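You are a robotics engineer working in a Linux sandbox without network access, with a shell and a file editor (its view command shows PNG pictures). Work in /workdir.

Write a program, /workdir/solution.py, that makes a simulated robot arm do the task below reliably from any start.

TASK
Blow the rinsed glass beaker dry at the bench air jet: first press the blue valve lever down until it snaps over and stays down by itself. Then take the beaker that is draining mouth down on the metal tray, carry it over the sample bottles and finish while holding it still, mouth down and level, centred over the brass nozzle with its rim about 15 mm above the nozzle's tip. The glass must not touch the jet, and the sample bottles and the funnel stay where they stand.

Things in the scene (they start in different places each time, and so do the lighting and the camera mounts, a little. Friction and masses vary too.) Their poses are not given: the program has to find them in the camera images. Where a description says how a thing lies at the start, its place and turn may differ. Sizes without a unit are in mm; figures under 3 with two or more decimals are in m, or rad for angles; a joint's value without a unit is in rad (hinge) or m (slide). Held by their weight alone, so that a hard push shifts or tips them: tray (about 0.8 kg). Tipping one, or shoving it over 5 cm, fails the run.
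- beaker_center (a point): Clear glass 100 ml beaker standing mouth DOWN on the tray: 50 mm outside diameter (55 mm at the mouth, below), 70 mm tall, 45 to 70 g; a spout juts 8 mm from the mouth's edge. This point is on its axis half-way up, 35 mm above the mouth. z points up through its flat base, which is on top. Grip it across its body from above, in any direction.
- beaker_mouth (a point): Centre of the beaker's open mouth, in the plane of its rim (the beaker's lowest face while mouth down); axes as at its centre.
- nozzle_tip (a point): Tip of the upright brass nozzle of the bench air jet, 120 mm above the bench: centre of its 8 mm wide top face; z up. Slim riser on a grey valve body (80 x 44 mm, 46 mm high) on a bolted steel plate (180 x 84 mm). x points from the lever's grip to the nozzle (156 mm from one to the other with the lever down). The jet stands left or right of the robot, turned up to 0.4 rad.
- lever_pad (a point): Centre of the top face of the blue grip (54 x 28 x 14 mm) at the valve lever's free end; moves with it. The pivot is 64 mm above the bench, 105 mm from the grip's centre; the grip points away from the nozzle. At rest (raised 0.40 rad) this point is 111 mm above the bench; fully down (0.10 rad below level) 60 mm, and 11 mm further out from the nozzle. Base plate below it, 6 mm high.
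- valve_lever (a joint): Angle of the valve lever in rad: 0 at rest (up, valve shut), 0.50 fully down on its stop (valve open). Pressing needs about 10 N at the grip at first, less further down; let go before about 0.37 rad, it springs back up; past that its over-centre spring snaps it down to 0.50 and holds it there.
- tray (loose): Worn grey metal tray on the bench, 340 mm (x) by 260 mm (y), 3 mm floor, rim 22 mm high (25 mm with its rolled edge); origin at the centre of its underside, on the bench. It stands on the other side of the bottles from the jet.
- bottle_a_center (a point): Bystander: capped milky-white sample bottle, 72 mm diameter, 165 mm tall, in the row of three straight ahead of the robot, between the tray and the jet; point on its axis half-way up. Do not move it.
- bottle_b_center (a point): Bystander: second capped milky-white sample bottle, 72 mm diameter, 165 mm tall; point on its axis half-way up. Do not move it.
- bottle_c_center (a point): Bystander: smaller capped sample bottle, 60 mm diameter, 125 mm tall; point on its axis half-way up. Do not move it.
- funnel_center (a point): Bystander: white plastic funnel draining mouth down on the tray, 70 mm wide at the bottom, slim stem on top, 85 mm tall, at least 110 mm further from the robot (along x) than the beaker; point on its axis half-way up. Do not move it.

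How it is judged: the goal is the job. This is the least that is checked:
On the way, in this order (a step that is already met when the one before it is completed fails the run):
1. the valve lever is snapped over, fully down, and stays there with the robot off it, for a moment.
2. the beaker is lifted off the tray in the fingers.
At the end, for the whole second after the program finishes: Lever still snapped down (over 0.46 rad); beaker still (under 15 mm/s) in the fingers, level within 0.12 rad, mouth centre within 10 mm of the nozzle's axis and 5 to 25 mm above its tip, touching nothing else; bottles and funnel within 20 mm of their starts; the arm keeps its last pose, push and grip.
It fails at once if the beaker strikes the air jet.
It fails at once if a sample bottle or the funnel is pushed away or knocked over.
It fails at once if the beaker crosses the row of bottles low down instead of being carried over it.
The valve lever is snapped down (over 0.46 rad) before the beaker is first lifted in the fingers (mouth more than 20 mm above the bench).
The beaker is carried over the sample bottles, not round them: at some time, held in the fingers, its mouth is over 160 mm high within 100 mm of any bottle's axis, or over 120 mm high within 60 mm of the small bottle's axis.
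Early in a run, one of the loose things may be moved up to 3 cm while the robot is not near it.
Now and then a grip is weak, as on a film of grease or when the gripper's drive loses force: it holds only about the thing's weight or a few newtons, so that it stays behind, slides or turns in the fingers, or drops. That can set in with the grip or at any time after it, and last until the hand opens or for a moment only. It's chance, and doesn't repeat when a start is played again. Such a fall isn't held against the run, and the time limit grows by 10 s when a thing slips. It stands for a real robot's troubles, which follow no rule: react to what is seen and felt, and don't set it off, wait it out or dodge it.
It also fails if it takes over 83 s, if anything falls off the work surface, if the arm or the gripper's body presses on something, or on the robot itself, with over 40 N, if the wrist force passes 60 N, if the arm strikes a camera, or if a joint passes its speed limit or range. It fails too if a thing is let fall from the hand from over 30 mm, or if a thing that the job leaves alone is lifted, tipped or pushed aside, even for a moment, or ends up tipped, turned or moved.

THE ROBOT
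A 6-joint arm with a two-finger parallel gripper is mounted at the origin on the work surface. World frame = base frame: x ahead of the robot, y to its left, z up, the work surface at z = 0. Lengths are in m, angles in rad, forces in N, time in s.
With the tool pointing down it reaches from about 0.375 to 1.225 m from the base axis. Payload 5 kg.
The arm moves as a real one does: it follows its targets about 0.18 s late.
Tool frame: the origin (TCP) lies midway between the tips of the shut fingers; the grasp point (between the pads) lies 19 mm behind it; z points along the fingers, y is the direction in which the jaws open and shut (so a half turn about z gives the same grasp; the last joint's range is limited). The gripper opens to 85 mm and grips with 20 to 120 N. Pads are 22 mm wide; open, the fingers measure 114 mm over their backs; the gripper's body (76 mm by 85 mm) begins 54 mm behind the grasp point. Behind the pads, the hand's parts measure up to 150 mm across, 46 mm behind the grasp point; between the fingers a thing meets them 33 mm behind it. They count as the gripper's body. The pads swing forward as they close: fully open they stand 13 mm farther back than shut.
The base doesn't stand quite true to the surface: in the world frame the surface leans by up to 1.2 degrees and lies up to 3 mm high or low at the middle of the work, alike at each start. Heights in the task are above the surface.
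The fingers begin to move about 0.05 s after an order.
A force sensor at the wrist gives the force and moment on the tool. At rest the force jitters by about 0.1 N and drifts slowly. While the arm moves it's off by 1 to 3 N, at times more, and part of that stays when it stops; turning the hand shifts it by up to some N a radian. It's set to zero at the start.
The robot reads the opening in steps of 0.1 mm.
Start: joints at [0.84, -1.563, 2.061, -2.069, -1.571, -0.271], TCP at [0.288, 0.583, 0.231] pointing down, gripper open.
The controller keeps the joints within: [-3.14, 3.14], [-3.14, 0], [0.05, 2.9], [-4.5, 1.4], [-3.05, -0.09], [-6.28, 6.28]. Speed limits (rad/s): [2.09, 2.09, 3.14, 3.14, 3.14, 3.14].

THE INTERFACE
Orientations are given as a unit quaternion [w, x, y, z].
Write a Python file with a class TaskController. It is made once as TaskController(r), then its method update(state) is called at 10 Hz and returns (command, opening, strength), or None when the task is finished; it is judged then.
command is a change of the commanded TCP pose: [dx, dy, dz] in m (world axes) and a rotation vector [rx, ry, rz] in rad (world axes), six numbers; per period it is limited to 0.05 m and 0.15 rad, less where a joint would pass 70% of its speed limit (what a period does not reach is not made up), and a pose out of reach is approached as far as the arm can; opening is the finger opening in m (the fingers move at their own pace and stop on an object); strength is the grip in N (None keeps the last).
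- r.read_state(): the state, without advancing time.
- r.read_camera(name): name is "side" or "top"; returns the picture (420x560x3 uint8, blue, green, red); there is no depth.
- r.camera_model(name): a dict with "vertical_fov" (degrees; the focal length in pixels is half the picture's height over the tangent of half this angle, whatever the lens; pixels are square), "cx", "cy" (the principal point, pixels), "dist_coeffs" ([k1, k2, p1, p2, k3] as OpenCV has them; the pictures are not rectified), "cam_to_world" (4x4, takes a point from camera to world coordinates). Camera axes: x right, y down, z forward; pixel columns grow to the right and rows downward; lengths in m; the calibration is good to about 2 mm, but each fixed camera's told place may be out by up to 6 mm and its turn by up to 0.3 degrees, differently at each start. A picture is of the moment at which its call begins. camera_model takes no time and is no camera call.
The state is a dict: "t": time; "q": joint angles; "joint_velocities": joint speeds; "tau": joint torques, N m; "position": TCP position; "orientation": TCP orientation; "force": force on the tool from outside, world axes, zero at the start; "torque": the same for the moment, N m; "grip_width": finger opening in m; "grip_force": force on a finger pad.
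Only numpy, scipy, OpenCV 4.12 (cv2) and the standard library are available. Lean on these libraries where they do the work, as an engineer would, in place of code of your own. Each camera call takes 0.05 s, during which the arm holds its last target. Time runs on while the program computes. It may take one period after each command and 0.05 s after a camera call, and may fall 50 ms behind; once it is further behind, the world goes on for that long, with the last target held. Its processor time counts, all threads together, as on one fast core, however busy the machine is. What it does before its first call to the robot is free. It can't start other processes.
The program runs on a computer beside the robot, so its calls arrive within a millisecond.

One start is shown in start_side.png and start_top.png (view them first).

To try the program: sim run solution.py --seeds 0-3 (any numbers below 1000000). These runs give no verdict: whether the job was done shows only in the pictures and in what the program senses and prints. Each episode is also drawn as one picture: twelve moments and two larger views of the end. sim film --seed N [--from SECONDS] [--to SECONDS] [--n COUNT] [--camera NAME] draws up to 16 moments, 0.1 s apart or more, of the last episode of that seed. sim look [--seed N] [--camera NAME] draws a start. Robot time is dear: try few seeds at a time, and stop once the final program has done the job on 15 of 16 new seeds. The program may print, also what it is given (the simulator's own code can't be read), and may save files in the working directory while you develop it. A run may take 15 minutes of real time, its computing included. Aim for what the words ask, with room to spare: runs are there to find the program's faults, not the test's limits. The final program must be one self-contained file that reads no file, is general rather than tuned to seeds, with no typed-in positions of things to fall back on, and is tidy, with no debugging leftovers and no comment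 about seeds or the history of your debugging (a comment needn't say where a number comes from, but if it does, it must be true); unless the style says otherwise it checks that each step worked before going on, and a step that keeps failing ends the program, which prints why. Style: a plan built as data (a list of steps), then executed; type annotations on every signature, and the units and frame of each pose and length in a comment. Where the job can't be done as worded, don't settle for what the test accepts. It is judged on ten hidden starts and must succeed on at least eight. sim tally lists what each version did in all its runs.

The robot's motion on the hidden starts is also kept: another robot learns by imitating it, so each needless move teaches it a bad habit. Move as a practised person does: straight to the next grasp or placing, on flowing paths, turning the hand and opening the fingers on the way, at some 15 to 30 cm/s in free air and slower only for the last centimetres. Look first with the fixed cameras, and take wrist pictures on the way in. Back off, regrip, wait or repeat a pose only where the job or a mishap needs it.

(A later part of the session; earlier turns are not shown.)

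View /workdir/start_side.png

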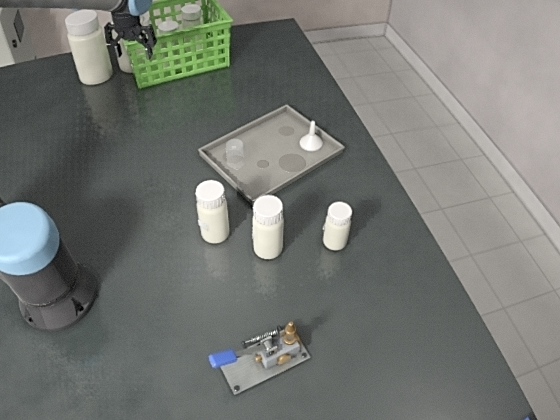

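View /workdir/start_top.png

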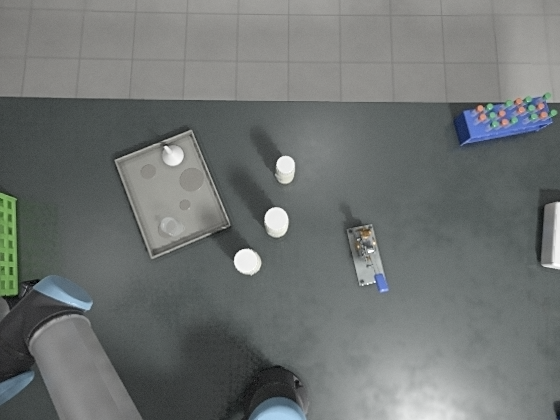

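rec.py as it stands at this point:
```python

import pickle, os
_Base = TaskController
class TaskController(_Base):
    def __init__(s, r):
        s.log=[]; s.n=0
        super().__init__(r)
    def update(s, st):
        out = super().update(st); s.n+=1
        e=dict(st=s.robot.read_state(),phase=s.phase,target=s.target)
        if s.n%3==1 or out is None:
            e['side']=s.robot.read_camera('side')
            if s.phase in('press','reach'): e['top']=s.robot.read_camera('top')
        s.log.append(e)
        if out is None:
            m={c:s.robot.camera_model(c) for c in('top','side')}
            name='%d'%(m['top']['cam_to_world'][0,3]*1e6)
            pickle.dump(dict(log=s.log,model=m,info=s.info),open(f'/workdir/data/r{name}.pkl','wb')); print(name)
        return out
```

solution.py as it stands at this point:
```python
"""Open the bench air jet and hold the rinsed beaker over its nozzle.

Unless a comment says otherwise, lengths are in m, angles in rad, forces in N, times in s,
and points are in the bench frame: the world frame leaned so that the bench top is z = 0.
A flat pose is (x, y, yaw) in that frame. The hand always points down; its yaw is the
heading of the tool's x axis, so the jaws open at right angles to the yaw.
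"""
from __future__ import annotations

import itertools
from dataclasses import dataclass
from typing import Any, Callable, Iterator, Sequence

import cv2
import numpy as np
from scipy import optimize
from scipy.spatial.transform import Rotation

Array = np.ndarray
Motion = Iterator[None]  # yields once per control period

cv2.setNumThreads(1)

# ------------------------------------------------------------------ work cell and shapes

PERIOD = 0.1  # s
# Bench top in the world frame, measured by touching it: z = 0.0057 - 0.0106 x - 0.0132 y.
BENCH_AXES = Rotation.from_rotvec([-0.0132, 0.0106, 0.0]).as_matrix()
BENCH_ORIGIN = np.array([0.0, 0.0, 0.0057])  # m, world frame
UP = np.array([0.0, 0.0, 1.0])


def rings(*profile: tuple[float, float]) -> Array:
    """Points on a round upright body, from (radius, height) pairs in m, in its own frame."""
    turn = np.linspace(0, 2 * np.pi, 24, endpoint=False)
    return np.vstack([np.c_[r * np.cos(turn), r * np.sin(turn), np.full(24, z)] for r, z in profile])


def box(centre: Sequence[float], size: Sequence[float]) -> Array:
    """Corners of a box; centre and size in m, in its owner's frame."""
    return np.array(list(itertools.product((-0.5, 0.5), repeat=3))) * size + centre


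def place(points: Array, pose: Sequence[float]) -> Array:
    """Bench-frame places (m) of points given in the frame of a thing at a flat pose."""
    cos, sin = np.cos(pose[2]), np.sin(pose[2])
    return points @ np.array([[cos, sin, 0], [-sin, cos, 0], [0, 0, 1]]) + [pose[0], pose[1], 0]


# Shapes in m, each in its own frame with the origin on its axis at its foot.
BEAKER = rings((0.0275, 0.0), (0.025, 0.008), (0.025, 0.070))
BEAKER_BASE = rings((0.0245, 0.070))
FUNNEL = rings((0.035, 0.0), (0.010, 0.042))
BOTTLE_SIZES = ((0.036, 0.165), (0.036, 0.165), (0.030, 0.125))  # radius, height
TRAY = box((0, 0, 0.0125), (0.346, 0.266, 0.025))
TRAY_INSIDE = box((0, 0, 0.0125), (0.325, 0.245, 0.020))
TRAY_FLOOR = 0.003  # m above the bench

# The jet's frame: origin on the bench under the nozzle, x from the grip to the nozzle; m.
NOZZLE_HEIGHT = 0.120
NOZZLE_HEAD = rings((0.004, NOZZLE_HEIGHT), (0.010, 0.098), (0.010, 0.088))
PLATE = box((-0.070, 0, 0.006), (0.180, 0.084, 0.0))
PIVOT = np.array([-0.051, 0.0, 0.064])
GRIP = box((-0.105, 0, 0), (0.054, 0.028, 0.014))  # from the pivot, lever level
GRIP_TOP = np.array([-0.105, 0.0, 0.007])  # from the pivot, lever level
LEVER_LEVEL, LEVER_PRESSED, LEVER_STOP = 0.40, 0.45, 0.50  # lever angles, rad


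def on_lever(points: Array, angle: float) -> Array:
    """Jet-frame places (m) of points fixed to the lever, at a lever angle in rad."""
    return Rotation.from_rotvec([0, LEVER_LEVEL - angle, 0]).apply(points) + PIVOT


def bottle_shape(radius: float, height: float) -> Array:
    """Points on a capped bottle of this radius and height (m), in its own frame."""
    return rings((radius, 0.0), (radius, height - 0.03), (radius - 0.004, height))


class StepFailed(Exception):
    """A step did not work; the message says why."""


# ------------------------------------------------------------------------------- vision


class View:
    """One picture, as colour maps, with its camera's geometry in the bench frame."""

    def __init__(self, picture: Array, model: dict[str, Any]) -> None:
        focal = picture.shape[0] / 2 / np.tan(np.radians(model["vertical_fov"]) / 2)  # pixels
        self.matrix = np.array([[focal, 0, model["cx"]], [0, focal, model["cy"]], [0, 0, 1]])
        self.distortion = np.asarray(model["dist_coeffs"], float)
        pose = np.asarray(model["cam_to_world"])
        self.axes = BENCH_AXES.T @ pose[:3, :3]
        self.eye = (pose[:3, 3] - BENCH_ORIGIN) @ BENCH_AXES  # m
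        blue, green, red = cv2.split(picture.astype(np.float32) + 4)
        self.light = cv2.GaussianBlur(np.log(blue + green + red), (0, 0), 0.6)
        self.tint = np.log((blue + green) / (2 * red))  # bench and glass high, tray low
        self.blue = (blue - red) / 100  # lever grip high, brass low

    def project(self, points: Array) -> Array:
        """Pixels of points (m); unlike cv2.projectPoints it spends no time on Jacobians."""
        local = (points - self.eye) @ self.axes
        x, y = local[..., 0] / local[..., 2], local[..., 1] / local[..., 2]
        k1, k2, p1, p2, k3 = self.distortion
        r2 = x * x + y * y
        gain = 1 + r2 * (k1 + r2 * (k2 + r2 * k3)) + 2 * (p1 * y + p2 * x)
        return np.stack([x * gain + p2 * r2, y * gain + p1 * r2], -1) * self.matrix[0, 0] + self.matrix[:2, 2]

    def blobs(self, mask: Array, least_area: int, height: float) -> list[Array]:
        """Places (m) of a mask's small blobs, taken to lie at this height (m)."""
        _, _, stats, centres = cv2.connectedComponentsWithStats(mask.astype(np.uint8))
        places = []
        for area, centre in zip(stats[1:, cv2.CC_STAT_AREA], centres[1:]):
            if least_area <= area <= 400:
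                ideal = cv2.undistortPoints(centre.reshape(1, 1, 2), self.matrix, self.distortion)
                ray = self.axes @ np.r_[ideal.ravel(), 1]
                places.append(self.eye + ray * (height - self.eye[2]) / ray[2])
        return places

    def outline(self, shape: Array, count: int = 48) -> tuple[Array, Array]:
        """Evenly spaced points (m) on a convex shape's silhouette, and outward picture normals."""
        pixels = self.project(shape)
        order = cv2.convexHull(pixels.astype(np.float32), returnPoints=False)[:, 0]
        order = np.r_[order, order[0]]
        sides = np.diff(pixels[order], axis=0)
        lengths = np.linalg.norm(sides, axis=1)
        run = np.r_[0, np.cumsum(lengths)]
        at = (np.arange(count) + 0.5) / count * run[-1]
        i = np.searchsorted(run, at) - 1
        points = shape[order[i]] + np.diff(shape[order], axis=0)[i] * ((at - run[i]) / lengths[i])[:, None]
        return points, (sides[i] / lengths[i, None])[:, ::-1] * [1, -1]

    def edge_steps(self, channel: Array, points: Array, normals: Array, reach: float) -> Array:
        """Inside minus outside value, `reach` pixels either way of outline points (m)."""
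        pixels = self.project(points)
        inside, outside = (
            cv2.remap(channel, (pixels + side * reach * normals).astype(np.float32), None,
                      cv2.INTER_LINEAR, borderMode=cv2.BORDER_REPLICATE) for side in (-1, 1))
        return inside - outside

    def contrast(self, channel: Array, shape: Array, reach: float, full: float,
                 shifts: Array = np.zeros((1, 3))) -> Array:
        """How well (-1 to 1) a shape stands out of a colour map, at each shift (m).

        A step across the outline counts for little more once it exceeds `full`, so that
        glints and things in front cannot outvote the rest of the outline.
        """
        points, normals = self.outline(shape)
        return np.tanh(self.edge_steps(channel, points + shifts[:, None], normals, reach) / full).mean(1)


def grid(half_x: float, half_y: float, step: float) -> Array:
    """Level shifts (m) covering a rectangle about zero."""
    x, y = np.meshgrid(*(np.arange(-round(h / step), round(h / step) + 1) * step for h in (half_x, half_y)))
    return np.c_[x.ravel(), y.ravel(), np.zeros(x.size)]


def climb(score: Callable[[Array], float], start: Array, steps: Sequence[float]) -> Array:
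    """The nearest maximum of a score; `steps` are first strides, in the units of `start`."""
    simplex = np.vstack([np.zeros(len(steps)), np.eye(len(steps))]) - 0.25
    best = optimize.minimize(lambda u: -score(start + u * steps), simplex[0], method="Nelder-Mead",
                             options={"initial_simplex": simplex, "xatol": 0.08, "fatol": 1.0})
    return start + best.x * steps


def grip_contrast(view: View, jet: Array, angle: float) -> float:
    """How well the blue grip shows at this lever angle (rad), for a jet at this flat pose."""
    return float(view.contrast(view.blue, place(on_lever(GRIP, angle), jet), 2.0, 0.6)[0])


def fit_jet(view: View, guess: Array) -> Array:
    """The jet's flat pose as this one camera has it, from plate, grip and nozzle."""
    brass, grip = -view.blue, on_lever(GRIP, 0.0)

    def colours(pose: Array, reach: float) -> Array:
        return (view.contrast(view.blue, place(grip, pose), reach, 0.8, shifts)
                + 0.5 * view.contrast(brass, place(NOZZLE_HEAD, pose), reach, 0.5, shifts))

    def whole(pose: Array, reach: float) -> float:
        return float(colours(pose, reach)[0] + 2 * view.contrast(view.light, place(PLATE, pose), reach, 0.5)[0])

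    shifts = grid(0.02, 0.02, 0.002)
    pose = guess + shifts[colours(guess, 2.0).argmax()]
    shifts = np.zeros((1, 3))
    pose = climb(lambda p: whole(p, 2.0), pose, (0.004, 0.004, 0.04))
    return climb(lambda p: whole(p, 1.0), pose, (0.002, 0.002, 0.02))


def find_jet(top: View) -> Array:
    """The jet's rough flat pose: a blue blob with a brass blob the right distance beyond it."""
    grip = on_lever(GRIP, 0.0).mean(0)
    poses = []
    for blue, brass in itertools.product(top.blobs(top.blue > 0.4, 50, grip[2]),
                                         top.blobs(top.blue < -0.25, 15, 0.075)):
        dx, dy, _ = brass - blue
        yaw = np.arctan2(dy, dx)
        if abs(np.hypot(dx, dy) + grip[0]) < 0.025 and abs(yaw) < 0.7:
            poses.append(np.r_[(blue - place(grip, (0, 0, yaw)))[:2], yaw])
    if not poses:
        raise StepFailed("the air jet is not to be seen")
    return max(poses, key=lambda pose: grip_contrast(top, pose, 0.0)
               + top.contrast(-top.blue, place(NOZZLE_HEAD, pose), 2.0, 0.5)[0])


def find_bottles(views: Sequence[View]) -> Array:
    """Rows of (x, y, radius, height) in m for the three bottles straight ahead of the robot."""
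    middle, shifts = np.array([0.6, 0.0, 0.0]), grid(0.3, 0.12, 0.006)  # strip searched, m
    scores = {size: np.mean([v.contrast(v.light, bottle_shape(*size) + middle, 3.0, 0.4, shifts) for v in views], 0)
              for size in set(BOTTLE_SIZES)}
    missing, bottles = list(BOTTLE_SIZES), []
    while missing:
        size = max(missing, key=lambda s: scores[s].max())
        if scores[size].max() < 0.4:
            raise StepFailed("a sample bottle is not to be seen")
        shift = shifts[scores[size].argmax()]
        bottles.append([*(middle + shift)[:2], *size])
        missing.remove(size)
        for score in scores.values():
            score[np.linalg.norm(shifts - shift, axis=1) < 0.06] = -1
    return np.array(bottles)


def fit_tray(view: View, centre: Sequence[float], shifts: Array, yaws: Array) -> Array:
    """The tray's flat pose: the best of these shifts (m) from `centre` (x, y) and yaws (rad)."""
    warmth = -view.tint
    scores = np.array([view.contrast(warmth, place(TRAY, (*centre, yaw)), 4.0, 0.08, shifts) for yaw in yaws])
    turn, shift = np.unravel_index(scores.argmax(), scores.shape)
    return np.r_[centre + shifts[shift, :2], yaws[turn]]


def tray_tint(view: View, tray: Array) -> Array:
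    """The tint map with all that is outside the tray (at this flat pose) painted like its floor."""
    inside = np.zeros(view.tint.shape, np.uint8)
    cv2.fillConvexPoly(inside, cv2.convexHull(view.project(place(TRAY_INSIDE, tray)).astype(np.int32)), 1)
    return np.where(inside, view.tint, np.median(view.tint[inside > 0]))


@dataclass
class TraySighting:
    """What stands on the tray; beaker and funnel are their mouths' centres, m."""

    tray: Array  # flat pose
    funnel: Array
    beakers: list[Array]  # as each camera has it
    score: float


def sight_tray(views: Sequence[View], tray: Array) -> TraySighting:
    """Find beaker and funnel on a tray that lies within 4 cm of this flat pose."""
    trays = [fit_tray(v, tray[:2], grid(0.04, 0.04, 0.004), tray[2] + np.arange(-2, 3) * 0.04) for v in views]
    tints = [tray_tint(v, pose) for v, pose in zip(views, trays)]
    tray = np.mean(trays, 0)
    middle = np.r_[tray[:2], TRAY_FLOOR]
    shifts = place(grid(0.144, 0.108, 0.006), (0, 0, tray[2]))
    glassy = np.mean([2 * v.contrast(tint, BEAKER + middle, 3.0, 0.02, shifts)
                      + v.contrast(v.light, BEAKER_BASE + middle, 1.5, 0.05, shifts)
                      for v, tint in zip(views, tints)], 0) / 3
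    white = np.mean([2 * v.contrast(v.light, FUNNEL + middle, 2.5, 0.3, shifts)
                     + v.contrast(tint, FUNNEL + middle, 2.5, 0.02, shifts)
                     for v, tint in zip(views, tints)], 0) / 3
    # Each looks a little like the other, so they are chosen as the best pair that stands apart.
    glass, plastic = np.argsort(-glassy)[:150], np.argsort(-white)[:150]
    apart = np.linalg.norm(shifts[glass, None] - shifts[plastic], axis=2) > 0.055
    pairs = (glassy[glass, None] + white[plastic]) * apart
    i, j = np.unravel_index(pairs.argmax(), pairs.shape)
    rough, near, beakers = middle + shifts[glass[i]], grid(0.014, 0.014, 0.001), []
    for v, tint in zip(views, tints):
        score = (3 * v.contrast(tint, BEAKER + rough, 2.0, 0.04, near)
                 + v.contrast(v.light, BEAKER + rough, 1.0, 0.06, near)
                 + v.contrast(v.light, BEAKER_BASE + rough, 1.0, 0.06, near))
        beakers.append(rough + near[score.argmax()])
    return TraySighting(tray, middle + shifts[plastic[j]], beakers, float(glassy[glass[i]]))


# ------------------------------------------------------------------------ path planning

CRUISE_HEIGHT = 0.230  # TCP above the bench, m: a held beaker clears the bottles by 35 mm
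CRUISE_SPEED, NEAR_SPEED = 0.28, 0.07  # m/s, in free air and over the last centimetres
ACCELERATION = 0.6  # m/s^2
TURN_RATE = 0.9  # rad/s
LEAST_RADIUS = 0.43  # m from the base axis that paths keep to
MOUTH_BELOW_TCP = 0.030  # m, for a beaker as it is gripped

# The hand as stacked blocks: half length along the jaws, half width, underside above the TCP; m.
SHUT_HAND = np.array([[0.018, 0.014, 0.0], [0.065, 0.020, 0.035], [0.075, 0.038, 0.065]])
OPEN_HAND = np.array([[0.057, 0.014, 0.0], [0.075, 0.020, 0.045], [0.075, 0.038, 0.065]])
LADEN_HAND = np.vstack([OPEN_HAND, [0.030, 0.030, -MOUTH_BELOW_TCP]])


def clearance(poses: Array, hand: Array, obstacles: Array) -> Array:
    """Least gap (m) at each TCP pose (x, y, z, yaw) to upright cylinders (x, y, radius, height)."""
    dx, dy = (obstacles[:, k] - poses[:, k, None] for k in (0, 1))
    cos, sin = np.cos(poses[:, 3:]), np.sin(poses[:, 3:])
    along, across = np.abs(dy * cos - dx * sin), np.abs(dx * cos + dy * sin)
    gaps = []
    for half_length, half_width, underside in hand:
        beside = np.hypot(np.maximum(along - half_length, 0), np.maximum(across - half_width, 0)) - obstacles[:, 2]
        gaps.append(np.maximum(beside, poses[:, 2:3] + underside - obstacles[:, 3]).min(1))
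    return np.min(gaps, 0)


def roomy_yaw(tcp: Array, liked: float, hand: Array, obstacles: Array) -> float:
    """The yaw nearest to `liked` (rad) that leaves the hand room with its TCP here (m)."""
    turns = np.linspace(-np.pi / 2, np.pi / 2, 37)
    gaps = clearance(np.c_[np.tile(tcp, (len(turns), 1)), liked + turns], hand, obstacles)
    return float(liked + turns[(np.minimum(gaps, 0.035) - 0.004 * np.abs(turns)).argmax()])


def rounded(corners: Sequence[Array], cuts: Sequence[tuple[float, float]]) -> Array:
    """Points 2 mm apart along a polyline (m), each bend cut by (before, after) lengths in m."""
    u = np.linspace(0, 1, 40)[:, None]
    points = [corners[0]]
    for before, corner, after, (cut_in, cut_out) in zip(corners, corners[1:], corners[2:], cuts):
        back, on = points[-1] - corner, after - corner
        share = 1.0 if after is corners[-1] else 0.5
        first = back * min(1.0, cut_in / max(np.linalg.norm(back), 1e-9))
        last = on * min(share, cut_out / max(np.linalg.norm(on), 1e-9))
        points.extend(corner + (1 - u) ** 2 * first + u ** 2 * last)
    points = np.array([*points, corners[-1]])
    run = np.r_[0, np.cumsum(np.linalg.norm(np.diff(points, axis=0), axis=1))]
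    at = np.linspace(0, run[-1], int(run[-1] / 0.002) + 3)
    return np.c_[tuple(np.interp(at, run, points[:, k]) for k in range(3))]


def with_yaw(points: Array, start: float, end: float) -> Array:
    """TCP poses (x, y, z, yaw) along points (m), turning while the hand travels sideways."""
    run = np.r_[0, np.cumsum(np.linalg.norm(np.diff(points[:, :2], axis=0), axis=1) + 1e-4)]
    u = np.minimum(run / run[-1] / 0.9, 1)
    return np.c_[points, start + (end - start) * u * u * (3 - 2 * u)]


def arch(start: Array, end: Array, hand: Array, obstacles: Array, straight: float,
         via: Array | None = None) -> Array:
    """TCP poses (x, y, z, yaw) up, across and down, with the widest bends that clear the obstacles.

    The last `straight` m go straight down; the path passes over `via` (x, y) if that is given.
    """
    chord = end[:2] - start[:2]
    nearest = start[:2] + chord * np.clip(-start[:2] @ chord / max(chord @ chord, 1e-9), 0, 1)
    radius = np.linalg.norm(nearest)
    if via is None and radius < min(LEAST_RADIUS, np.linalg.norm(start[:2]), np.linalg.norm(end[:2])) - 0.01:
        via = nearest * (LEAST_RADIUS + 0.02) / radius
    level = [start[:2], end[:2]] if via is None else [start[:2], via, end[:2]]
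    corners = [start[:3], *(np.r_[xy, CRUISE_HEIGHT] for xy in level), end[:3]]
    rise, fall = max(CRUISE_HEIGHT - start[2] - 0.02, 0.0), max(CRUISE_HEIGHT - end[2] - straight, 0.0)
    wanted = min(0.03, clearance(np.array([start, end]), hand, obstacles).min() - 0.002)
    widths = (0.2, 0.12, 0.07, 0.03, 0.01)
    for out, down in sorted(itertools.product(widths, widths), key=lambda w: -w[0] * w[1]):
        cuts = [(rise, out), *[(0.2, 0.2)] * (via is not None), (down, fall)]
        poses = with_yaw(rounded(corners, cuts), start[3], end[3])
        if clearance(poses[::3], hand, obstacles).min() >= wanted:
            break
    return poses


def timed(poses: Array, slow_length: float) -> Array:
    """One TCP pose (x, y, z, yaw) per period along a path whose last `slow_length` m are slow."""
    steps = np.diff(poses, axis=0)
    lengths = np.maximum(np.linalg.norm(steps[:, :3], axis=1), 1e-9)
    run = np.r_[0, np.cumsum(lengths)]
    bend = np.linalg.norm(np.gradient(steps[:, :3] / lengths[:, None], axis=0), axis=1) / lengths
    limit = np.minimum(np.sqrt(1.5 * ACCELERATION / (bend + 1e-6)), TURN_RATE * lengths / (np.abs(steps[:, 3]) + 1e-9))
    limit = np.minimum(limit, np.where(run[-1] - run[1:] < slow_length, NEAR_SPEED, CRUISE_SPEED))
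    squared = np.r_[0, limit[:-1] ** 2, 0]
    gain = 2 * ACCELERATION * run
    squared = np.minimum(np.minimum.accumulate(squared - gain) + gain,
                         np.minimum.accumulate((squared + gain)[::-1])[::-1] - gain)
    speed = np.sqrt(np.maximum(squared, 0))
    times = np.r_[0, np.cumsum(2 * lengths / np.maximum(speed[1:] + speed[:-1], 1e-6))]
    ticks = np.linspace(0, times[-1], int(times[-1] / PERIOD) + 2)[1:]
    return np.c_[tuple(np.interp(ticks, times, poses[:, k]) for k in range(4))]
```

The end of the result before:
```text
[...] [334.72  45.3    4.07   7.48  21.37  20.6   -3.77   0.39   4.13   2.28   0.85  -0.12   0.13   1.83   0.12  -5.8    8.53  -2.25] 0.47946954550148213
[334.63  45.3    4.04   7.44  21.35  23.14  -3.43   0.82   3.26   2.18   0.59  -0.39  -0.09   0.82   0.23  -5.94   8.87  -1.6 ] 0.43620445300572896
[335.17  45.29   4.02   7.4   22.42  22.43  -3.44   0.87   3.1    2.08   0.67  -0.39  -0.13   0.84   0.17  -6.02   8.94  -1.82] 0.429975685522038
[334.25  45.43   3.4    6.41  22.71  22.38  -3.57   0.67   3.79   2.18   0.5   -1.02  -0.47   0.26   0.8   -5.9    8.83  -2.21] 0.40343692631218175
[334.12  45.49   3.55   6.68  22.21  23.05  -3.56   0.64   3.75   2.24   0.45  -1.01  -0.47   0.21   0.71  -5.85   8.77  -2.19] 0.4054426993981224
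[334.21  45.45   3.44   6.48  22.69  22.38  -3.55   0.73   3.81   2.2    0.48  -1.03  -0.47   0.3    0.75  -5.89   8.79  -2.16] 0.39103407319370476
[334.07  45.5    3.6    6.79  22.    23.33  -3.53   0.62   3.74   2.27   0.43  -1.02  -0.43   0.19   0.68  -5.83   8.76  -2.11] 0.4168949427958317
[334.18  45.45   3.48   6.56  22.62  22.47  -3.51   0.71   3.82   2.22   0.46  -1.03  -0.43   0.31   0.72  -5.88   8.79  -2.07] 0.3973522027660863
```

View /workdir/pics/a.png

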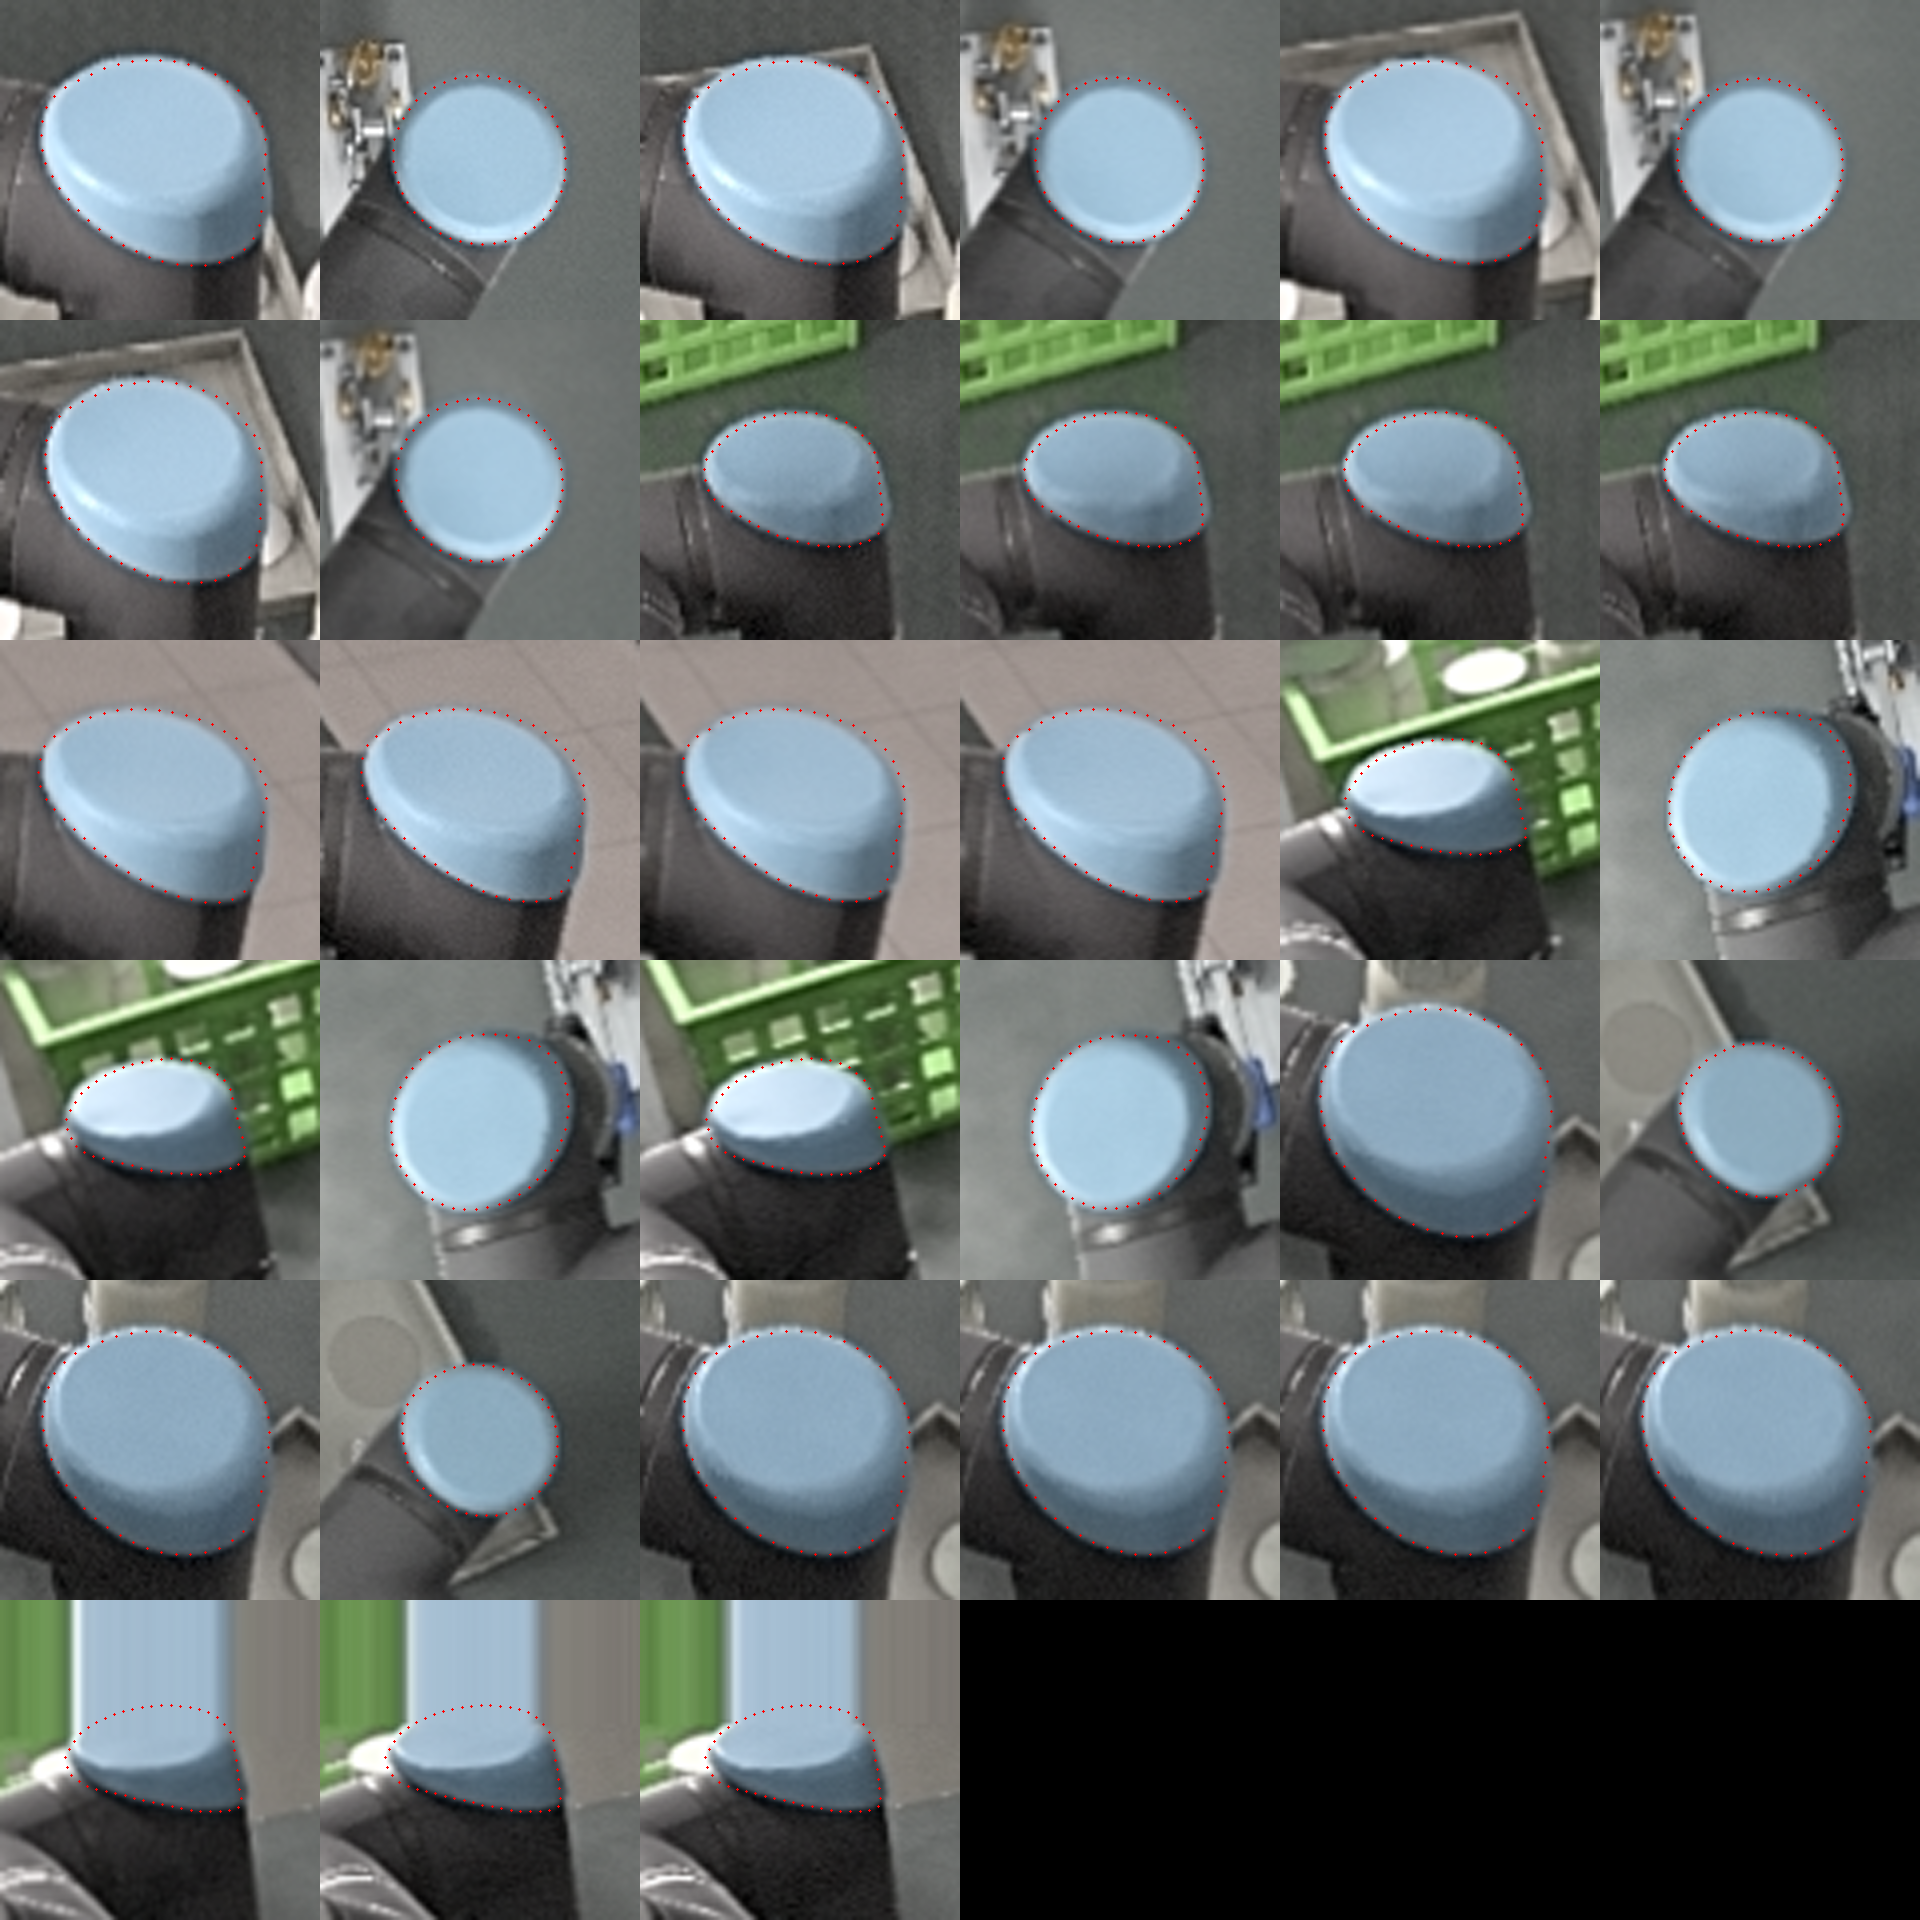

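```bash
cd /workdir; python3 - <<'E'
s=open('base.py').read()
a=s.index('@dataclass\nclass TraySighting'); b=s.index('# ------------------------------------------------------------------------ path planning')
s=s[:a]+'''def glass_contrast(view: View, tint: Array, mouth: Array, shifts: Array) -> Array:
    """How much (-1 to 1) each shift (m) from `mouth` looks like the beaker standing on the tray."""
    return (2 * view.contrast(tint, BEAKER + mouth, 3.0, 0.02, shifts)
            + view.contrast(view.light, BEAKER_BASE + mouth, 1.5, 0.05, shifts)) / 3


def funnel_contrast(view: View, tint: Array, mouth: Array, shifts: Array) -> Array:
    """How much (-1 to 1) each shift (m) from `mouth` looks like the funnel standing on the tray."""
    return (2 * view.contrast(view.light, FUNNEL + mouth, 2.5, 0.3, shifts)
            + view.contrast(tint, FUNNEL + mouth, 2.5, 0.02, shifts)) / 3


def fit_beaker(view: View, tint: Array, rough: Array) -> Array:
    """The standing beaker's mouth (m) as this one camera has it, within 14 mm of `rough`."""
    shifts = grid(0.014, 0.014, 0.001)
    score = (3 * view.contrast(tint, BEAKER + rough, 2.0, 0.04, shifts)
             + view.contrast(view.light, BEAKER + rough, 1.0, 0.06, shifts)
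             + view.contrast(view.light, BEAKER_BASE + rough, 1.0, 0.06, shifts))
    return rough + shifts[score.argmax()]


def find_glassware(views: Sequence[View], tints: Sequence[Array], tray: Array) -> tuple[Array, Array]:
    """Rough mouths (m) of beaker and funnel on a tray at this flat pose."""
    middle = np.r_[tray[:2], TRAY_FLOOR]
    shifts = place(grid(0.144, 0.108, 0.006), (0, 0, tray[2]))
    glassy, white = (np.mean([likeness(v, tint, middle, shifts) for v, tint in zip(views, tints)], 0)
                     for likeness in (glass_contrast, funnel_contrast))
    # Each looks a little like the other, so they are chosen as the best pair that stands apart.
    glass, plastic = np.argsort(-glassy)[:150], np.argsort(-white)[:150]
    apart = np.linalg.norm(shifts[glass, None] - shifts[plastic], axis=2) > 0.055
    pairs = (glassy[glass, None] + white[plastic]) * apart
    i, j = np.unravel_index(pairs.argmax(), pairs.shape)
    if glassy[glass[i]] < 0.3:
        raise StepFailed("the beaker is not to be seen on the tray")
    return middle + shifts[glass[i]], middle + shifts[plastic[j]]


def wrist_cap(base_angle: float) -> Array:
    """Points (m from the TCP, bench axes) on the blue cap atop the wrist, at this first joint angle."""
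    cap = rings((0.042, 0.334), (0.0455, 0.3275), (0.0455, 0.3115))
    cap[-24:, 2] -= 0.49 * cap[-24:, 0]  # its skirt hangs lower on the side away from the base
    return place(cap, (0, 0, base_angle)) @ BENCH_AXES


def fit_wrist_cap(view: View, cap: Array) -> Array | None:
    """The level shift (m) at which a camera shows the cap's points, or None if it is hidden."""
    pixels = view.project(cap)
    if pixels.min() < 8 or (pixels.max(0) > np.array(view.blue.shape[::-1]) - 8).any():
        return None
    shifts = grid(0.02, 0.02, 0.002)
    shifts = shifts[view.contrast(view.blue, cap, 3.0, 0.5, shifts).argmax()] + grid(0.003, 0.003, 0.0005)
    score = view.contrast(view.blue, cap, 2.0, 0.5, shifts)
    return shifts[score.argmax()] if score.max() > 0.3 else None


@dataclass
class Sighting:
    """Where one camera shows a point of known height, before its mounting error is taken off."""

    view: View
    point: Array  # m

    def effect(self) -> Array:
        """2 x 12: how far (x, y in m) the point seems displaced per unit of each mounting error."""
        ray = self.point - self.view.eye
        moved = np.hstack([np.eye(3), np.cross(np.eye(3), ray).T])
        effect = np.zeros((2, 12))
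        first = 6 * CAMERAS.index(self.view.name)
        effect[:, first:first + 6] = moved[:2] - np.outer(ray[:2] / ray[2], moved[2])
        return effect


class MountErrors:
    """Kalman estimate of each camera's error of place (3 values, m) and turn (3 values, rad)."""

    def __init__(self) -> None:
        self.mean = np.zeros(12)
        self.covariance = np.diag(np.tile([0.003] * 3 + [0.0025] * 3, 2) ** 2)

    def learn(self, effect: Array, displacement: Array, noise: float) -> None:
        """Take in one seen displacement (x, y in m) that is good to `noise` m."""
        spread = effect @ self.covariance @ effect.T + noise ** 2 * np.eye(2)
        gain = self.covariance @ effect.T @ np.linalg.inv(spread)
        self.mean = self.mean + gain @ (displacement[:2] - effect @ self.mean)
        self.covariance = self.covariance - gain @ effect @ self.covariance

    def match(self, one: Sighting, other: Sighting) -> None:
        """Learn from the same point seen by both cameras."""
        self.learn(one.effect() - other.effect(), one.point - other.point, 0.0025)

    def displacement(self, view: View, point: Array) -> Array:
        """The level shift (m) with which this camera shows a point."""
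        return np.r_[Sighting(view, point).effect() @ self.mean, 0]

    def locate(self, sightings: Sequence[Sighting]) -> Array:
        """The true place (m) of a point."""
        return np.mean([s.point - self.displacement(s.view, s.point) for s in sightings], 0)


'''+s[b:]
s=s.replace('def __init__(self, picture: Array, model: dict[str, Any]) -> None:\n','def __init__(self, name: str, picture: Array, model: dict[str, Any]) -> None:\n        self.name = name\n')
s=s.replace('PERIOD = 0.1  # s\n','PERIOD = 0.1  # s\nCAMERAS = ("top", "side")\n')
s=s.replace('''         via: Array | None = None) -> Array:''','''         via: Array | None = None, height: float = CRUISE_HEIGHT) -> Array:''')
s=s.replace('''    The last `straight` m go straight down; the path passes over `via` (x, y) if that is given.''','''    It crosses at `height` (m), by way of `via` (x, y) if given; the last `straight` m go straight down.''')
s=s.replace('np.r_[xy, CRUISE_HEIGHT]','np.r_[xy, height]').replace('max(CRUISE_HEIGHT - start[2] - 0.02, 0.0), max(CRUISE_HEIGHT - end[2] - straight, 0.0)','max(height - start[2] - 0.02, 0.0), max(height - end[2] - straight, 0.0)')
open('base.py','w').write(s)
E
cat > ctl.py <<'E'


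# ---------------------------------------------------------------------------- the robot

OPEN, SHUT = 0.085, 0.0  # finger openings, m
FIRM, GENTLE = 50.0, 20.0  # grip strengths, N
BEAKER_WIDTHS = (0.044, 0.054)  # finger openings that mean the beaker is between the pads, m
RIM_GAP = 0.015  # m from the nozzle's tip up to the beaker's rim
TRIES = 4  # failures of one step that end the program


@dataclass(frozen=True)
class Step:
    """One step of the plan. Its action checks its own result and raises StepFailed."""

    name: str
    action: Callable[[], Motion]
    recovery: Callable[[], Motion] | None = None  # done after a failure...
    resume: str | None = None  # ...before going on from this step (None: the same one)


class TaskController:
    """Runs the plan, one control period per call of update."""

    def __init__(self, r: Any) -> None:
        self.robot = r
        self.state: dict[str, Any] = r.read_state()
        tool_x = Rotation.from_quat(self.state["orientation"], scalar_first=True).apply([1, 0, 0])
        self.target = np.r_[self.tcp(), np.arctan2(tool_x[1], tool_x[0])]  # commanded x, y, z, yaw
        self.opening, self.strength = OPEN, FIRM
        self.errors = MountErrors()
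        self.jet_yaw = 0.0  # rad
        self.nozzle: list[Sighting] = []  # of its foot on the bench
        self.beaker: list[Sighting] = []  # of its middle while it stands
        self.tray = np.zeros(3)  # flat pose
        self.funnel = np.zeros(3)  # its mouth, m
        self.bottles = np.zeros((0, 4))  # x, y, radius, height, m
        self.off_centre = 0.0  # m from the TCP to the held beaker's axis, along the tool's x
        self.crossed = False  # the beaker has been over the bottles
        self.run = self.execute([
            Step("survey the bench", self.survey),
            Step("press the lever", self.press_lever),
            Step("reach the beaker", self.reach_beaker),
            Step("grip the beaker", self.grip_beaker, self.let_go),
            Step("carry the beaker", self.carry_beaker, self.set_down, "grip the beaker"),
            Step("hold the beaker", self.hold_beaker, self.set_down, "grip the beaker"),
        ])

    def update(self, state: dict[str, Any]) -> tuple[Array, float, float] | None:
        """The change of commanded TCP pose (world axes; m, rad), opening (m) and strength (N)."""
        self.state, before = state, self.target
        try:
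            next(self.run)
        except StopIteration:
            return None
        change = self.target - before
        return np.r_[BENCH_AXES @ change[:3], 0, 0, change[3]], self.opening, self.strength

    def execute(self, plan: list[Step]) -> Motion:
        """Do the steps in order, recovering from failures until one of them keeps failing."""
        names = [step.name for step in plan]
        failures = dict.fromkeys(names, 0)
        index = 0
        while index < len(plan):
            step = plan[index]
            self.phase = step.name
            try:
                yield from step.action()
                index += 1
            except StepFailed as failure:
                failures[step.name] += 1
                print(f"{self.state['t']:.1f} s: could not {step.name}: {failure}")
                if failures[step.name] == TRIES:
                    print(f"Stopping: '{step.name}' failed {TRIES} times.")
                    return
                self.phase = 'recover'
                if step.recovery:
                    yield from step.recovery()
                index = names.index(step.resume or step.name)

    # ---- sensing

    def tcp(self) -> Array:
        """The measured TCP position, m."""
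        return (self.state["position"] - BENCH_ORIGIN) @ BENCH_AXES

    def look(self, camera: str) -> View:
        """Take a picture; self.state is refreshed to be of the same moment."""
        self.state = self.robot.read_state()
        return View(camera, self.robot.read_camera(camera), self.robot.camera_model(camera))

    def calibrate(self, camera: str) -> View:
        """Take a picture and learn the camera's error from where it shows the wrist's cap."""
        view = self.look(camera)
        cap = wrist_cap(self.state["q"][0]) + self.tcp()
        shift = fit_wrist_cap(view, cap)
        if shift is not None:
            self.errors.learn(Sighting(view, cap.mean(0)).effect(), shift, 0.001 if camera == "top" else 0.002)
        return view

    def jet(self) -> Array:
        """The jet's flat pose."""
        return np.r_[self.errors.locate(self.nozzle)[:2], self.jet_yaw]

    def mouth(self) -> Array:
        """The standing beaker's mouth, m."""
        return self.errors.locate(self.beaker) - HALF_BEAKER

    def obstacles(self) -> Array:
        """Bottles, funnel and nozzle as upright cylinders (x, y, radius, height), m."""
        funnel = [[*self.funnel[:2], *size] for size in ((0.035, 0.02), (0.022, 0.045), (0.007, 0.088))]
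        return np.vstack([self.bottles, funnel, [*self.jet()[:2], 0.015, NOZZLE_HEIGHT]])

    def facing_side_camera(self, tcp: Array, hand: Array, obstacles: Array) -> float:
        """A yaw (rad) with room for the hand at `tcp` (m), the side camera seeing between its fingers."""
        dx, dy, _ = tcp - self.nozzle[CAMERAS.index("side")].view.eye
        return roomy_yaw(tcp, np.arctan2(dy, dx), hand, obstacles)

    def track_beaker(self, view: View) -> None:
        """Follow the beaker, and the tray and funnel, if they have been moved a few centimetres."""
        expected = self.mouth() + self.errors.displacement(view, self.mouth())
        shifts = grid(0.04, 0.04, 0.004)
        tray = fit_tray(view, self.tray[:2], shifts, self.tray[2:])
        tint = tray_tint(view, tray)
        score = glass_contrast(view, tint, expected, shifts)
        unmoved = score[np.linalg.norm(shifts, axis=1) < 0.007].max()
        if score.max() > max(0.35, unmoved + 0.05):
            self.beaker = [Sighting(view, fit_beaker(view, tint, expected + shifts[score.argmax()]) + HALF_BEAKER)]
            print('moved', view.name, (self.beaker[0].point - expected) * 1e3, score.max(), unmoved)
        score = funnel_contrast(view, tint, self.funnel, shifts)
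        if view.name == "top" and score.max() > 0.35:
            funnel = self.funnel + shifts[score.argmax()]
            self.funnel = self.errors.locate([Sighting(view, funnel)])
            self.tray = np.r_[self.errors.locate([Sighting(view, np.r_[tray[:2], 0])])[:2], tray[2]]

    def check_grip(self) -> None:
        """Fail unless the fingers hold the beaker firmly."""
        width, force = self.state["grip_width"], self.state["grip_force"]
        if not BEAKER_WIDTHS[0] < width < BEAKER_WIDTHS[1]:
            raise StepFailed(f"it is not between the pads (opening {width * 1000:.0f} mm)")
        if force < 0.6 * FIRM:
            raise StepFailed(f"the grip is weak ({force:.0f} N)")

    # ---- moving

    def follow(self, path: Array, slow_length: float) -> Motion:
        """Move along TCP poses (x, y, z, yaw), slowly over the last `slow_length` m."""
        for self.target in timed(path, slow_length):
            yield

    def catch_up(self, within: float) -> Motion:
        """Let the lagging arm come within this distance (m) of its target."""
        for _ in range(10):
            if np.linalg.norm(self.tcp() - self.target[:3]) < within:
                return
            yield

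    # ---- steps

    def survey(self) -> Motion:
        """Find everything in the fixed cameras while the arm is still out of their way."""
        views = [self.look(camera) for camera in CAMERAS]
        rough = find_jet(views[0])
        jets = [fit_jet(view, rough) for view in views]
        self.jet_yaw = jets[0][2]
        self.nozzle = [Sighting(view, np.r_[jet[:2], 0]) for view, jet in zip(views, jets)]
        self.bottles = find_bottles(views)
        other_side = np.array([0.58, -0.3 * np.sign(rough[1])])  # middle of the area searched, m
        tray = fit_tray(views[0], other_side, grid(0.2, 0.2, 0.0125), np.arange(-7, 8) * 0.1)
        trays = [fit_tray(v, tray[:2], grid(0.024, 0.024, 0.003), tray[2] + np.arange(-3, 4) * 0.025) for v in views]
        tints = [tray_tint(view, pose) for view, pose in zip(views, trays)]
        self.tray = np.mean(trays, 0)
        mouth, self.funnel = find_glassware(views, tints, self.tray)
        self.beaker = [Sighting(v, fit_beaker(v, tint, mouth) + HALF_BEAKER) for v, tint in zip(views, tints)]
        self.errors.match(*self.nozzle)
        self.errors.match(*self.beaker)
        yield from ()

    def press_lever(self) -> Motion:
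        """Press the grip with shut fingertips, past the snap but short of the lever's stop."""
        jet, obstacles = self.jet(), self.obstacles()
        touch, pressed = (place(on_lever(GRIP_TOP, angle), jet) for angle in (0.0, LEVER_PRESSED))
        yaw = roomy_yaw(pressed, jet[2] + np.pi / 2, SHUT_HAND, obstacles)
        stroke = np.linspace(np.r_[touch, yaw], np.r_[pressed, yaw], 24)
        self.opening = SHUT
        free, hardest = 0.0, 0.0  # upward force just above the grip, and the most on top of that, N
        for _ in self.follow(np.vstack([arch(self.target, stroke[0], SHUT_HAND, obstacles, 0.025), stroke[1:]]), 0.06):
            if self.tcp()[2] > touch[2] + 0.012:
                free, hardest = self.state["force"][2], 0.0
            hardest = max(hardest, self.state["force"][2] - free)
            if hardest > 30:
                self.target = np.r_[self.tcp(), yaw]
                raise StepFailed(f"the fingers met {hardest:.0f} N")
            yield
        yield
        self.track_beaker(self.calibrate("top"))
        side = self.calibrate("side")
        yield from self.catch_up(0.003)
        seen = np.r_[self.nozzle[CAMERAS.index("side")].point[:2], self.jet_yaw]
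        if hardest < 3:
            raise StepFailed("the fingers felt no lever")
        if self.state["force"][2] - free > 4:
            raise StepFailed("it still pushes back")
        if grip_contrast(side, seen, 0.0) > max(0.25, grip_contrast(side, seen, LEVER_STOP)):
            raise StepFailed("it is up again")

    def reach_beaker(self) -> Motion:
        """Bring the open fingers down round the beaker, with a last look at it on the way in."""
        goal, obstacles = self.mouth() + MOUTH_BELOW_TCP * UP, self.obstacles()
        yaw = self.facing_side_camera(goal, OPEN_HAND, obstacles)
        looked, wanted, aside = False, np.zeros(4), np.zeros(4)
        for pose in timed(arch(self.target, np.r_[goal, yaw], OPEN_HAND, obstacles, 0.07), 0.025):
            if self.tcp()[2] > 0.13:
                self.opening = OPEN
            if not looked and np.linalg.norm((self.tcp() - goal)[:2]) < 0.08:
                self.track_beaker(self.look("side"))
                looked, wanted = True, np.r_[self.mouth() + MOUTH_BELOW_TCP * UP - goal, 0]
            aside = aside + np.clip(wanted - aside, -0.012, 0.012)
            self.target = pose + aside
            yield
        yield from self.catch_up(0.008)

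    def grip_beaker(self) -> Motion:
        """Close on the beaker, and work out where along the pads it sits."""
        self.opening, self.strength = SHUT, FIRM
        yield
        for camera in CAMERAS:
            self.calibrate(camera)
        for _ in range(10):
            yield
            if self.state["grip_force"] > 0.8 * FIRM or self.state["grip_width"] < BEAKER_WIDTHS[0]:
                break
        self.check_grip()
        self.off_centre = float((self.mouth() - self.target[:3]) @ heading(self.target[3]))

    def carry_beaker(self) -> Motion:
        """Carry it over the bottles and down to its place above the nozzle."""
        goal = np.r_[self.jet()[:2], NOZZLE_HEIGHT + RIM_GAP + MOUTH_BELOW_TCP]
        yaw = self.facing_side_camera(goal, LADEN_HAND, self.bottles)
        goal -= self.off_centre * heading(yaw)
        via = None if self.crossed else over_bottles(self.target[:2], goal[:2], self.bottles)
        for _ in self.follow(arch(self.target, np.r_[goal, yaw], LADEN_HAND, self.obstacles(), 0.015, via), 0.02):
            yield
            self.check_grip()
            beside = np.linalg.norm(self.bottles[:, :2] - self.tcp()[:2], axis=1).min()
            self.crossed |= beside < 0.07 and self.tcp()[2] - MOUTH_BELOW_TCP > 0.18

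    def hold_beaker(self) -> Motion:
        """Come to rest."""
        for _ in self.catch_up(0.0005):
            yield
            self.check_grip()

    # ---- recoveries

    def let_go(self) -> Motion:
        """Open the fingers clear of the beaker."""
        self.opening = OPEN
        for _ in range(10):
            yield
            if self.state["grip_width"] > 0.065:
                return

    def set_down(self) -> Motion:
        spot = self.mouth()
        goal = np.r_[spot + MOUTH_BELOW_TCP * UP - self.off_centre * heading(self.target[3]), self.target[3]]
        self.strength = GENTLE
        for _ in self.follow(arch(self.target, goal, LADEN_HAND, self.obstacles(), 0.03, None, self.target[2]), 0.04):
            yield
            if self.state["grip_width"] < BEAKER_WIDTHS[0]:
                for _ in range(15): yield
                raise StopRun()
        yield from self.catch_up(0.003)
        yield from self.let_go()
class StopRun(Exception): pass
E
python3 - <<'E'
s=open('/workdir/base.py').read()
s=s.replace('BEAKER_BASE = rings((0.0245, 0.070))\n','BEAKER_BASE = rings((0.0245, 0.070))\nHALF_BEAKER = 0.035 * UP  # from its mouth to its middle\n')
s=s.replace('def timed(','''def over_bottles(start: Array, end: Array, bottles: Array) -> Array | None:
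    """A point (x, y in m) to pass so as to go over a bottle; None if the straight way does."""
    chord = end - start
    nearest = start + np.clip((bottles[:, :2] - start) @ chord / (chord @ chord), 0, 1)[:, None] * chord
    gaps = np.linalg.norm(nearest - bottles[:, :2], axis=1)
    k = gaps.argmin()
    return None if gaps[k] < 0.05 else bottles[k, :2] + (nearest[k] - bottles[k, :2]) * 0.03 / gaps[k]


def timed(''')
s=s.replace('# Shapes in m, each','''def heading(yaw: float) -> Array:
    """The level unit vector at this yaw (rad)."""
    return np.array([np.cos(yaw), np.sin(yaw), 0.0])


# Shapes in m, each''')
open('/workdir/base.py','w').write(s)
E
cat > rec.py <<'E'

import pickle
_Base = TaskController
class _R:
    def __init__(s,r,o): s.r=r; s.o=o
    def read_state(s): return s.r.read_state()
    def camera_model(s,c): return s.r.camera_model(c)
    def read_camera(s,c):
        st=s.r.read_state(); im=s.r.read_camera(c); s.o.pics.append(dict(cam=c,st=st,im=im,phase=s.o.phase,target=s.o.target)); return im
class TaskController(_Base):
    def __init__(s, r):
        s.log=[]; s.pics=[]; s.n=0; s.phase=''
        super().__init__(_R(r,s))
    def update(s, st):
        try: out = super().update(st)
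        except StopRun: out=None; print('LOST')
        s.n+=1
        s.log.append(dict(st=st,phase=s.phase,target=s.target))
        if EXTRA and s.phase in('carry the beaker','recover') and s.n%EXTRA==0: s.robot.read_camera('side')
        if out is None:
            s.robot.read_camera('side'); s.robot.read_camera('top')
            m={c:s.robot.camera_model(c) for c in('top','side')}
            name='%d'%(m['top']['cam_to_world'][0,3]*1e6)
            pickle.dump(dict(log=s.log,pics=s.pics,model=m,err=s.errors.mean,jet=s.jet(),off=s.off_centre,nozzle=[x.point for x in s.nozzle],tray=s.tray,bottles=s.bottles,funnel=s.funnel),open(f'/workdir/data/r{name}.pkl','wb'))
            print('rec',name,'off %.1f'%(s.off_centre*1e3),np.round(s.errors.mean*1e3,1).tolist())
        return out
EXTRA=5
E
cat base.py ctl.py rec.py > dev.py; sim run dev.py --seeds 2-11
```

```text
seed 2: ran (14.05 s, 0.3 s of it while the program computed)
  peaks (forces smoothed over 0.04 s; joint_speed as a share of its limit): {'wrist_N': 11.3, 'joint_speed': 0.31}
  printed:
    rec 375680 off -1.8 [2.1, -0.0, 3.2, 1.9, -1.6, -0.5, 1.3, 3.1, 4.6, 1.1, -0.9, 0.2]
seed 3: ran (14.27 s, 0.27 s of it while the program computed)
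  peaks (forces smoothed over 0.04 s; joint_speed as a share of its limit): {'wrist_N': 11.77, 'joint_speed': 0.31}
  printed:
    rec 388721 off -0.2 [-1.0, -2.6, 2.5, 0.5, 0.1, 0.6, -0.2, 1.7, 2.4, -2.0, -0.0, 0.4]
seed 4: ran (13.96 s, 0.26 s of it while the program computed)
  peaks (forces smoothed over 0.04 s; joint_speed as a share of its limit): {'wrist_N': 10.57, 'joint_speed': 0.39}
  printed:
    7.9 s: could not carry the beaker: the grip is weak (15 N)
    rec 365287 off 0.8 [-4.0, -1.0, -1.4, 1.6, 1.9, -1.6, -2.8, -1.1, 4.2, 0.4, 1.9, 2.0]
seed 5: ran (14.57 s, 0.37 s of it while the program computed)
  peaks (forces smoothed over 0.04 s; joint_speed as a share of its limit): {'wrist_N': 11.12, 'joint_speed': 0.29}
  printed:
    8.1 s: could not carry the beaker: the grip is weak (22 N)
    rec 374034 off 1.0 [-2.3, -0.6, 0.5, 2.3, 0.7, -1.0, -1.9, -0.1, 6.4, 1.3, 1.1, 1.6]
seed 6: ran (13.82 s, 0.27 s of it while the program computed)
  peaks (forces smoothed over 0.04 s; joint_speed as a share of its limit): {'wrist_N': 11.28, 'joint_speed': 0.32}
  printed:
    rec 401229 off 0.2 [-2.2, -1.3, -0.5, 1.3, 1.5, 2.3, -0.5, 3.1, 5.3, 0.3, 0.1, -0.2]
seed 7: ran (13.28 s, 0.23 s of it while the program computed)
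  peaks (forces smoothed over 0.04 s; joint_speed as a share of its limit): {'wrist_N': 10.76, 'joint_speed': 0.32}
  printed:
    rec 360795 off -0.7 [-3.4, -1.7, -0.4, 1.3, 1.4, 0.2, -3.5, 2.3, 5.0, 0.6, 2.0, 1.7]
seed 8: ran (13.92 s, 0.27 s of it while the program computed)
  peaks (forces smoothed over 0.04 s; joint_speed as a share of its limit): {'wrist_N': 11.13, 'joint_speed': 0.3}
  printed:
    rec 396090 off -0.9 [-1.1, -2.7, 1.2, 1.2, 0.2, -1.0, -1.8, -1.5, 2.4, -2.3, 1.2, 0.5]
seed 9: ran (13.7 s, 0.25 s of it while the program computed)
  peaks (forces smoothed over 0.04 s; joint_speed as a share of its limit): {'wrist_N': 11.17, 'joint_speed': 0.34}
  printed:
    rec 374611 off -0.2 [3.0, 1.6, -0.6, 2.5, -2.1, -1.2, -3.1, 2.2, 3.5, 1.0, 1.6, 3.2]
seed 10: ran (12.72 s, 0.28 s of it while the program computed)
  peaks (forces smoothed over 0.04 s; joint_speed as a share of its limit): {'wrist_N': 10.62, 'joint_speed': 0.39}
  printed:
    rec 401117 off -0.2 [-1.5, -1.5, -0.4, 1.5, 0.5, -1.1, -2.1, 3.3, 6.8, 2.3, 1.5, 1.2]
seed 11: ran (13.99 s, 0.24 s of it while the program computed)
  peaks (forces smoothed over 0.04 s; joint_speed as a share of its limit): {'wrist_N': 10.47, 'joint_speed': 0.32}
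  printed:
    rec 371277 off 0.0 [-5.0, -1.4, 2.5, 1.3, 2.5, 2.5, 0.3, -0.7, 7.0, 1.3, 0.3, 1.8]
seed 2 drawn, picture: /workdir/pics/film_38_2.png
seed 3 drawn, picture: /workdir/pics/film_38_3.png
seed 4 drawn, picture: /workdir/pics/film_38_4.png
seed 5 drawn, picture: /workdir/pics/film_38_5.png
seed 6 drawn, picture: /workdir/pics/film_38_6.png
seed 7 drawn, picture: /workdir/pics/film_38_7.png
seed 8 drawn, picture: /workdir/pics/film_38_8.png
seed 9 drawn, picture: /workdir/pics/film_38_9.png
seed 10 drawn, picture: /workdir/pics/film_38_10.png
seed 11 drawn, picture: /workdir/pics/film_38_11.png
10 run
```

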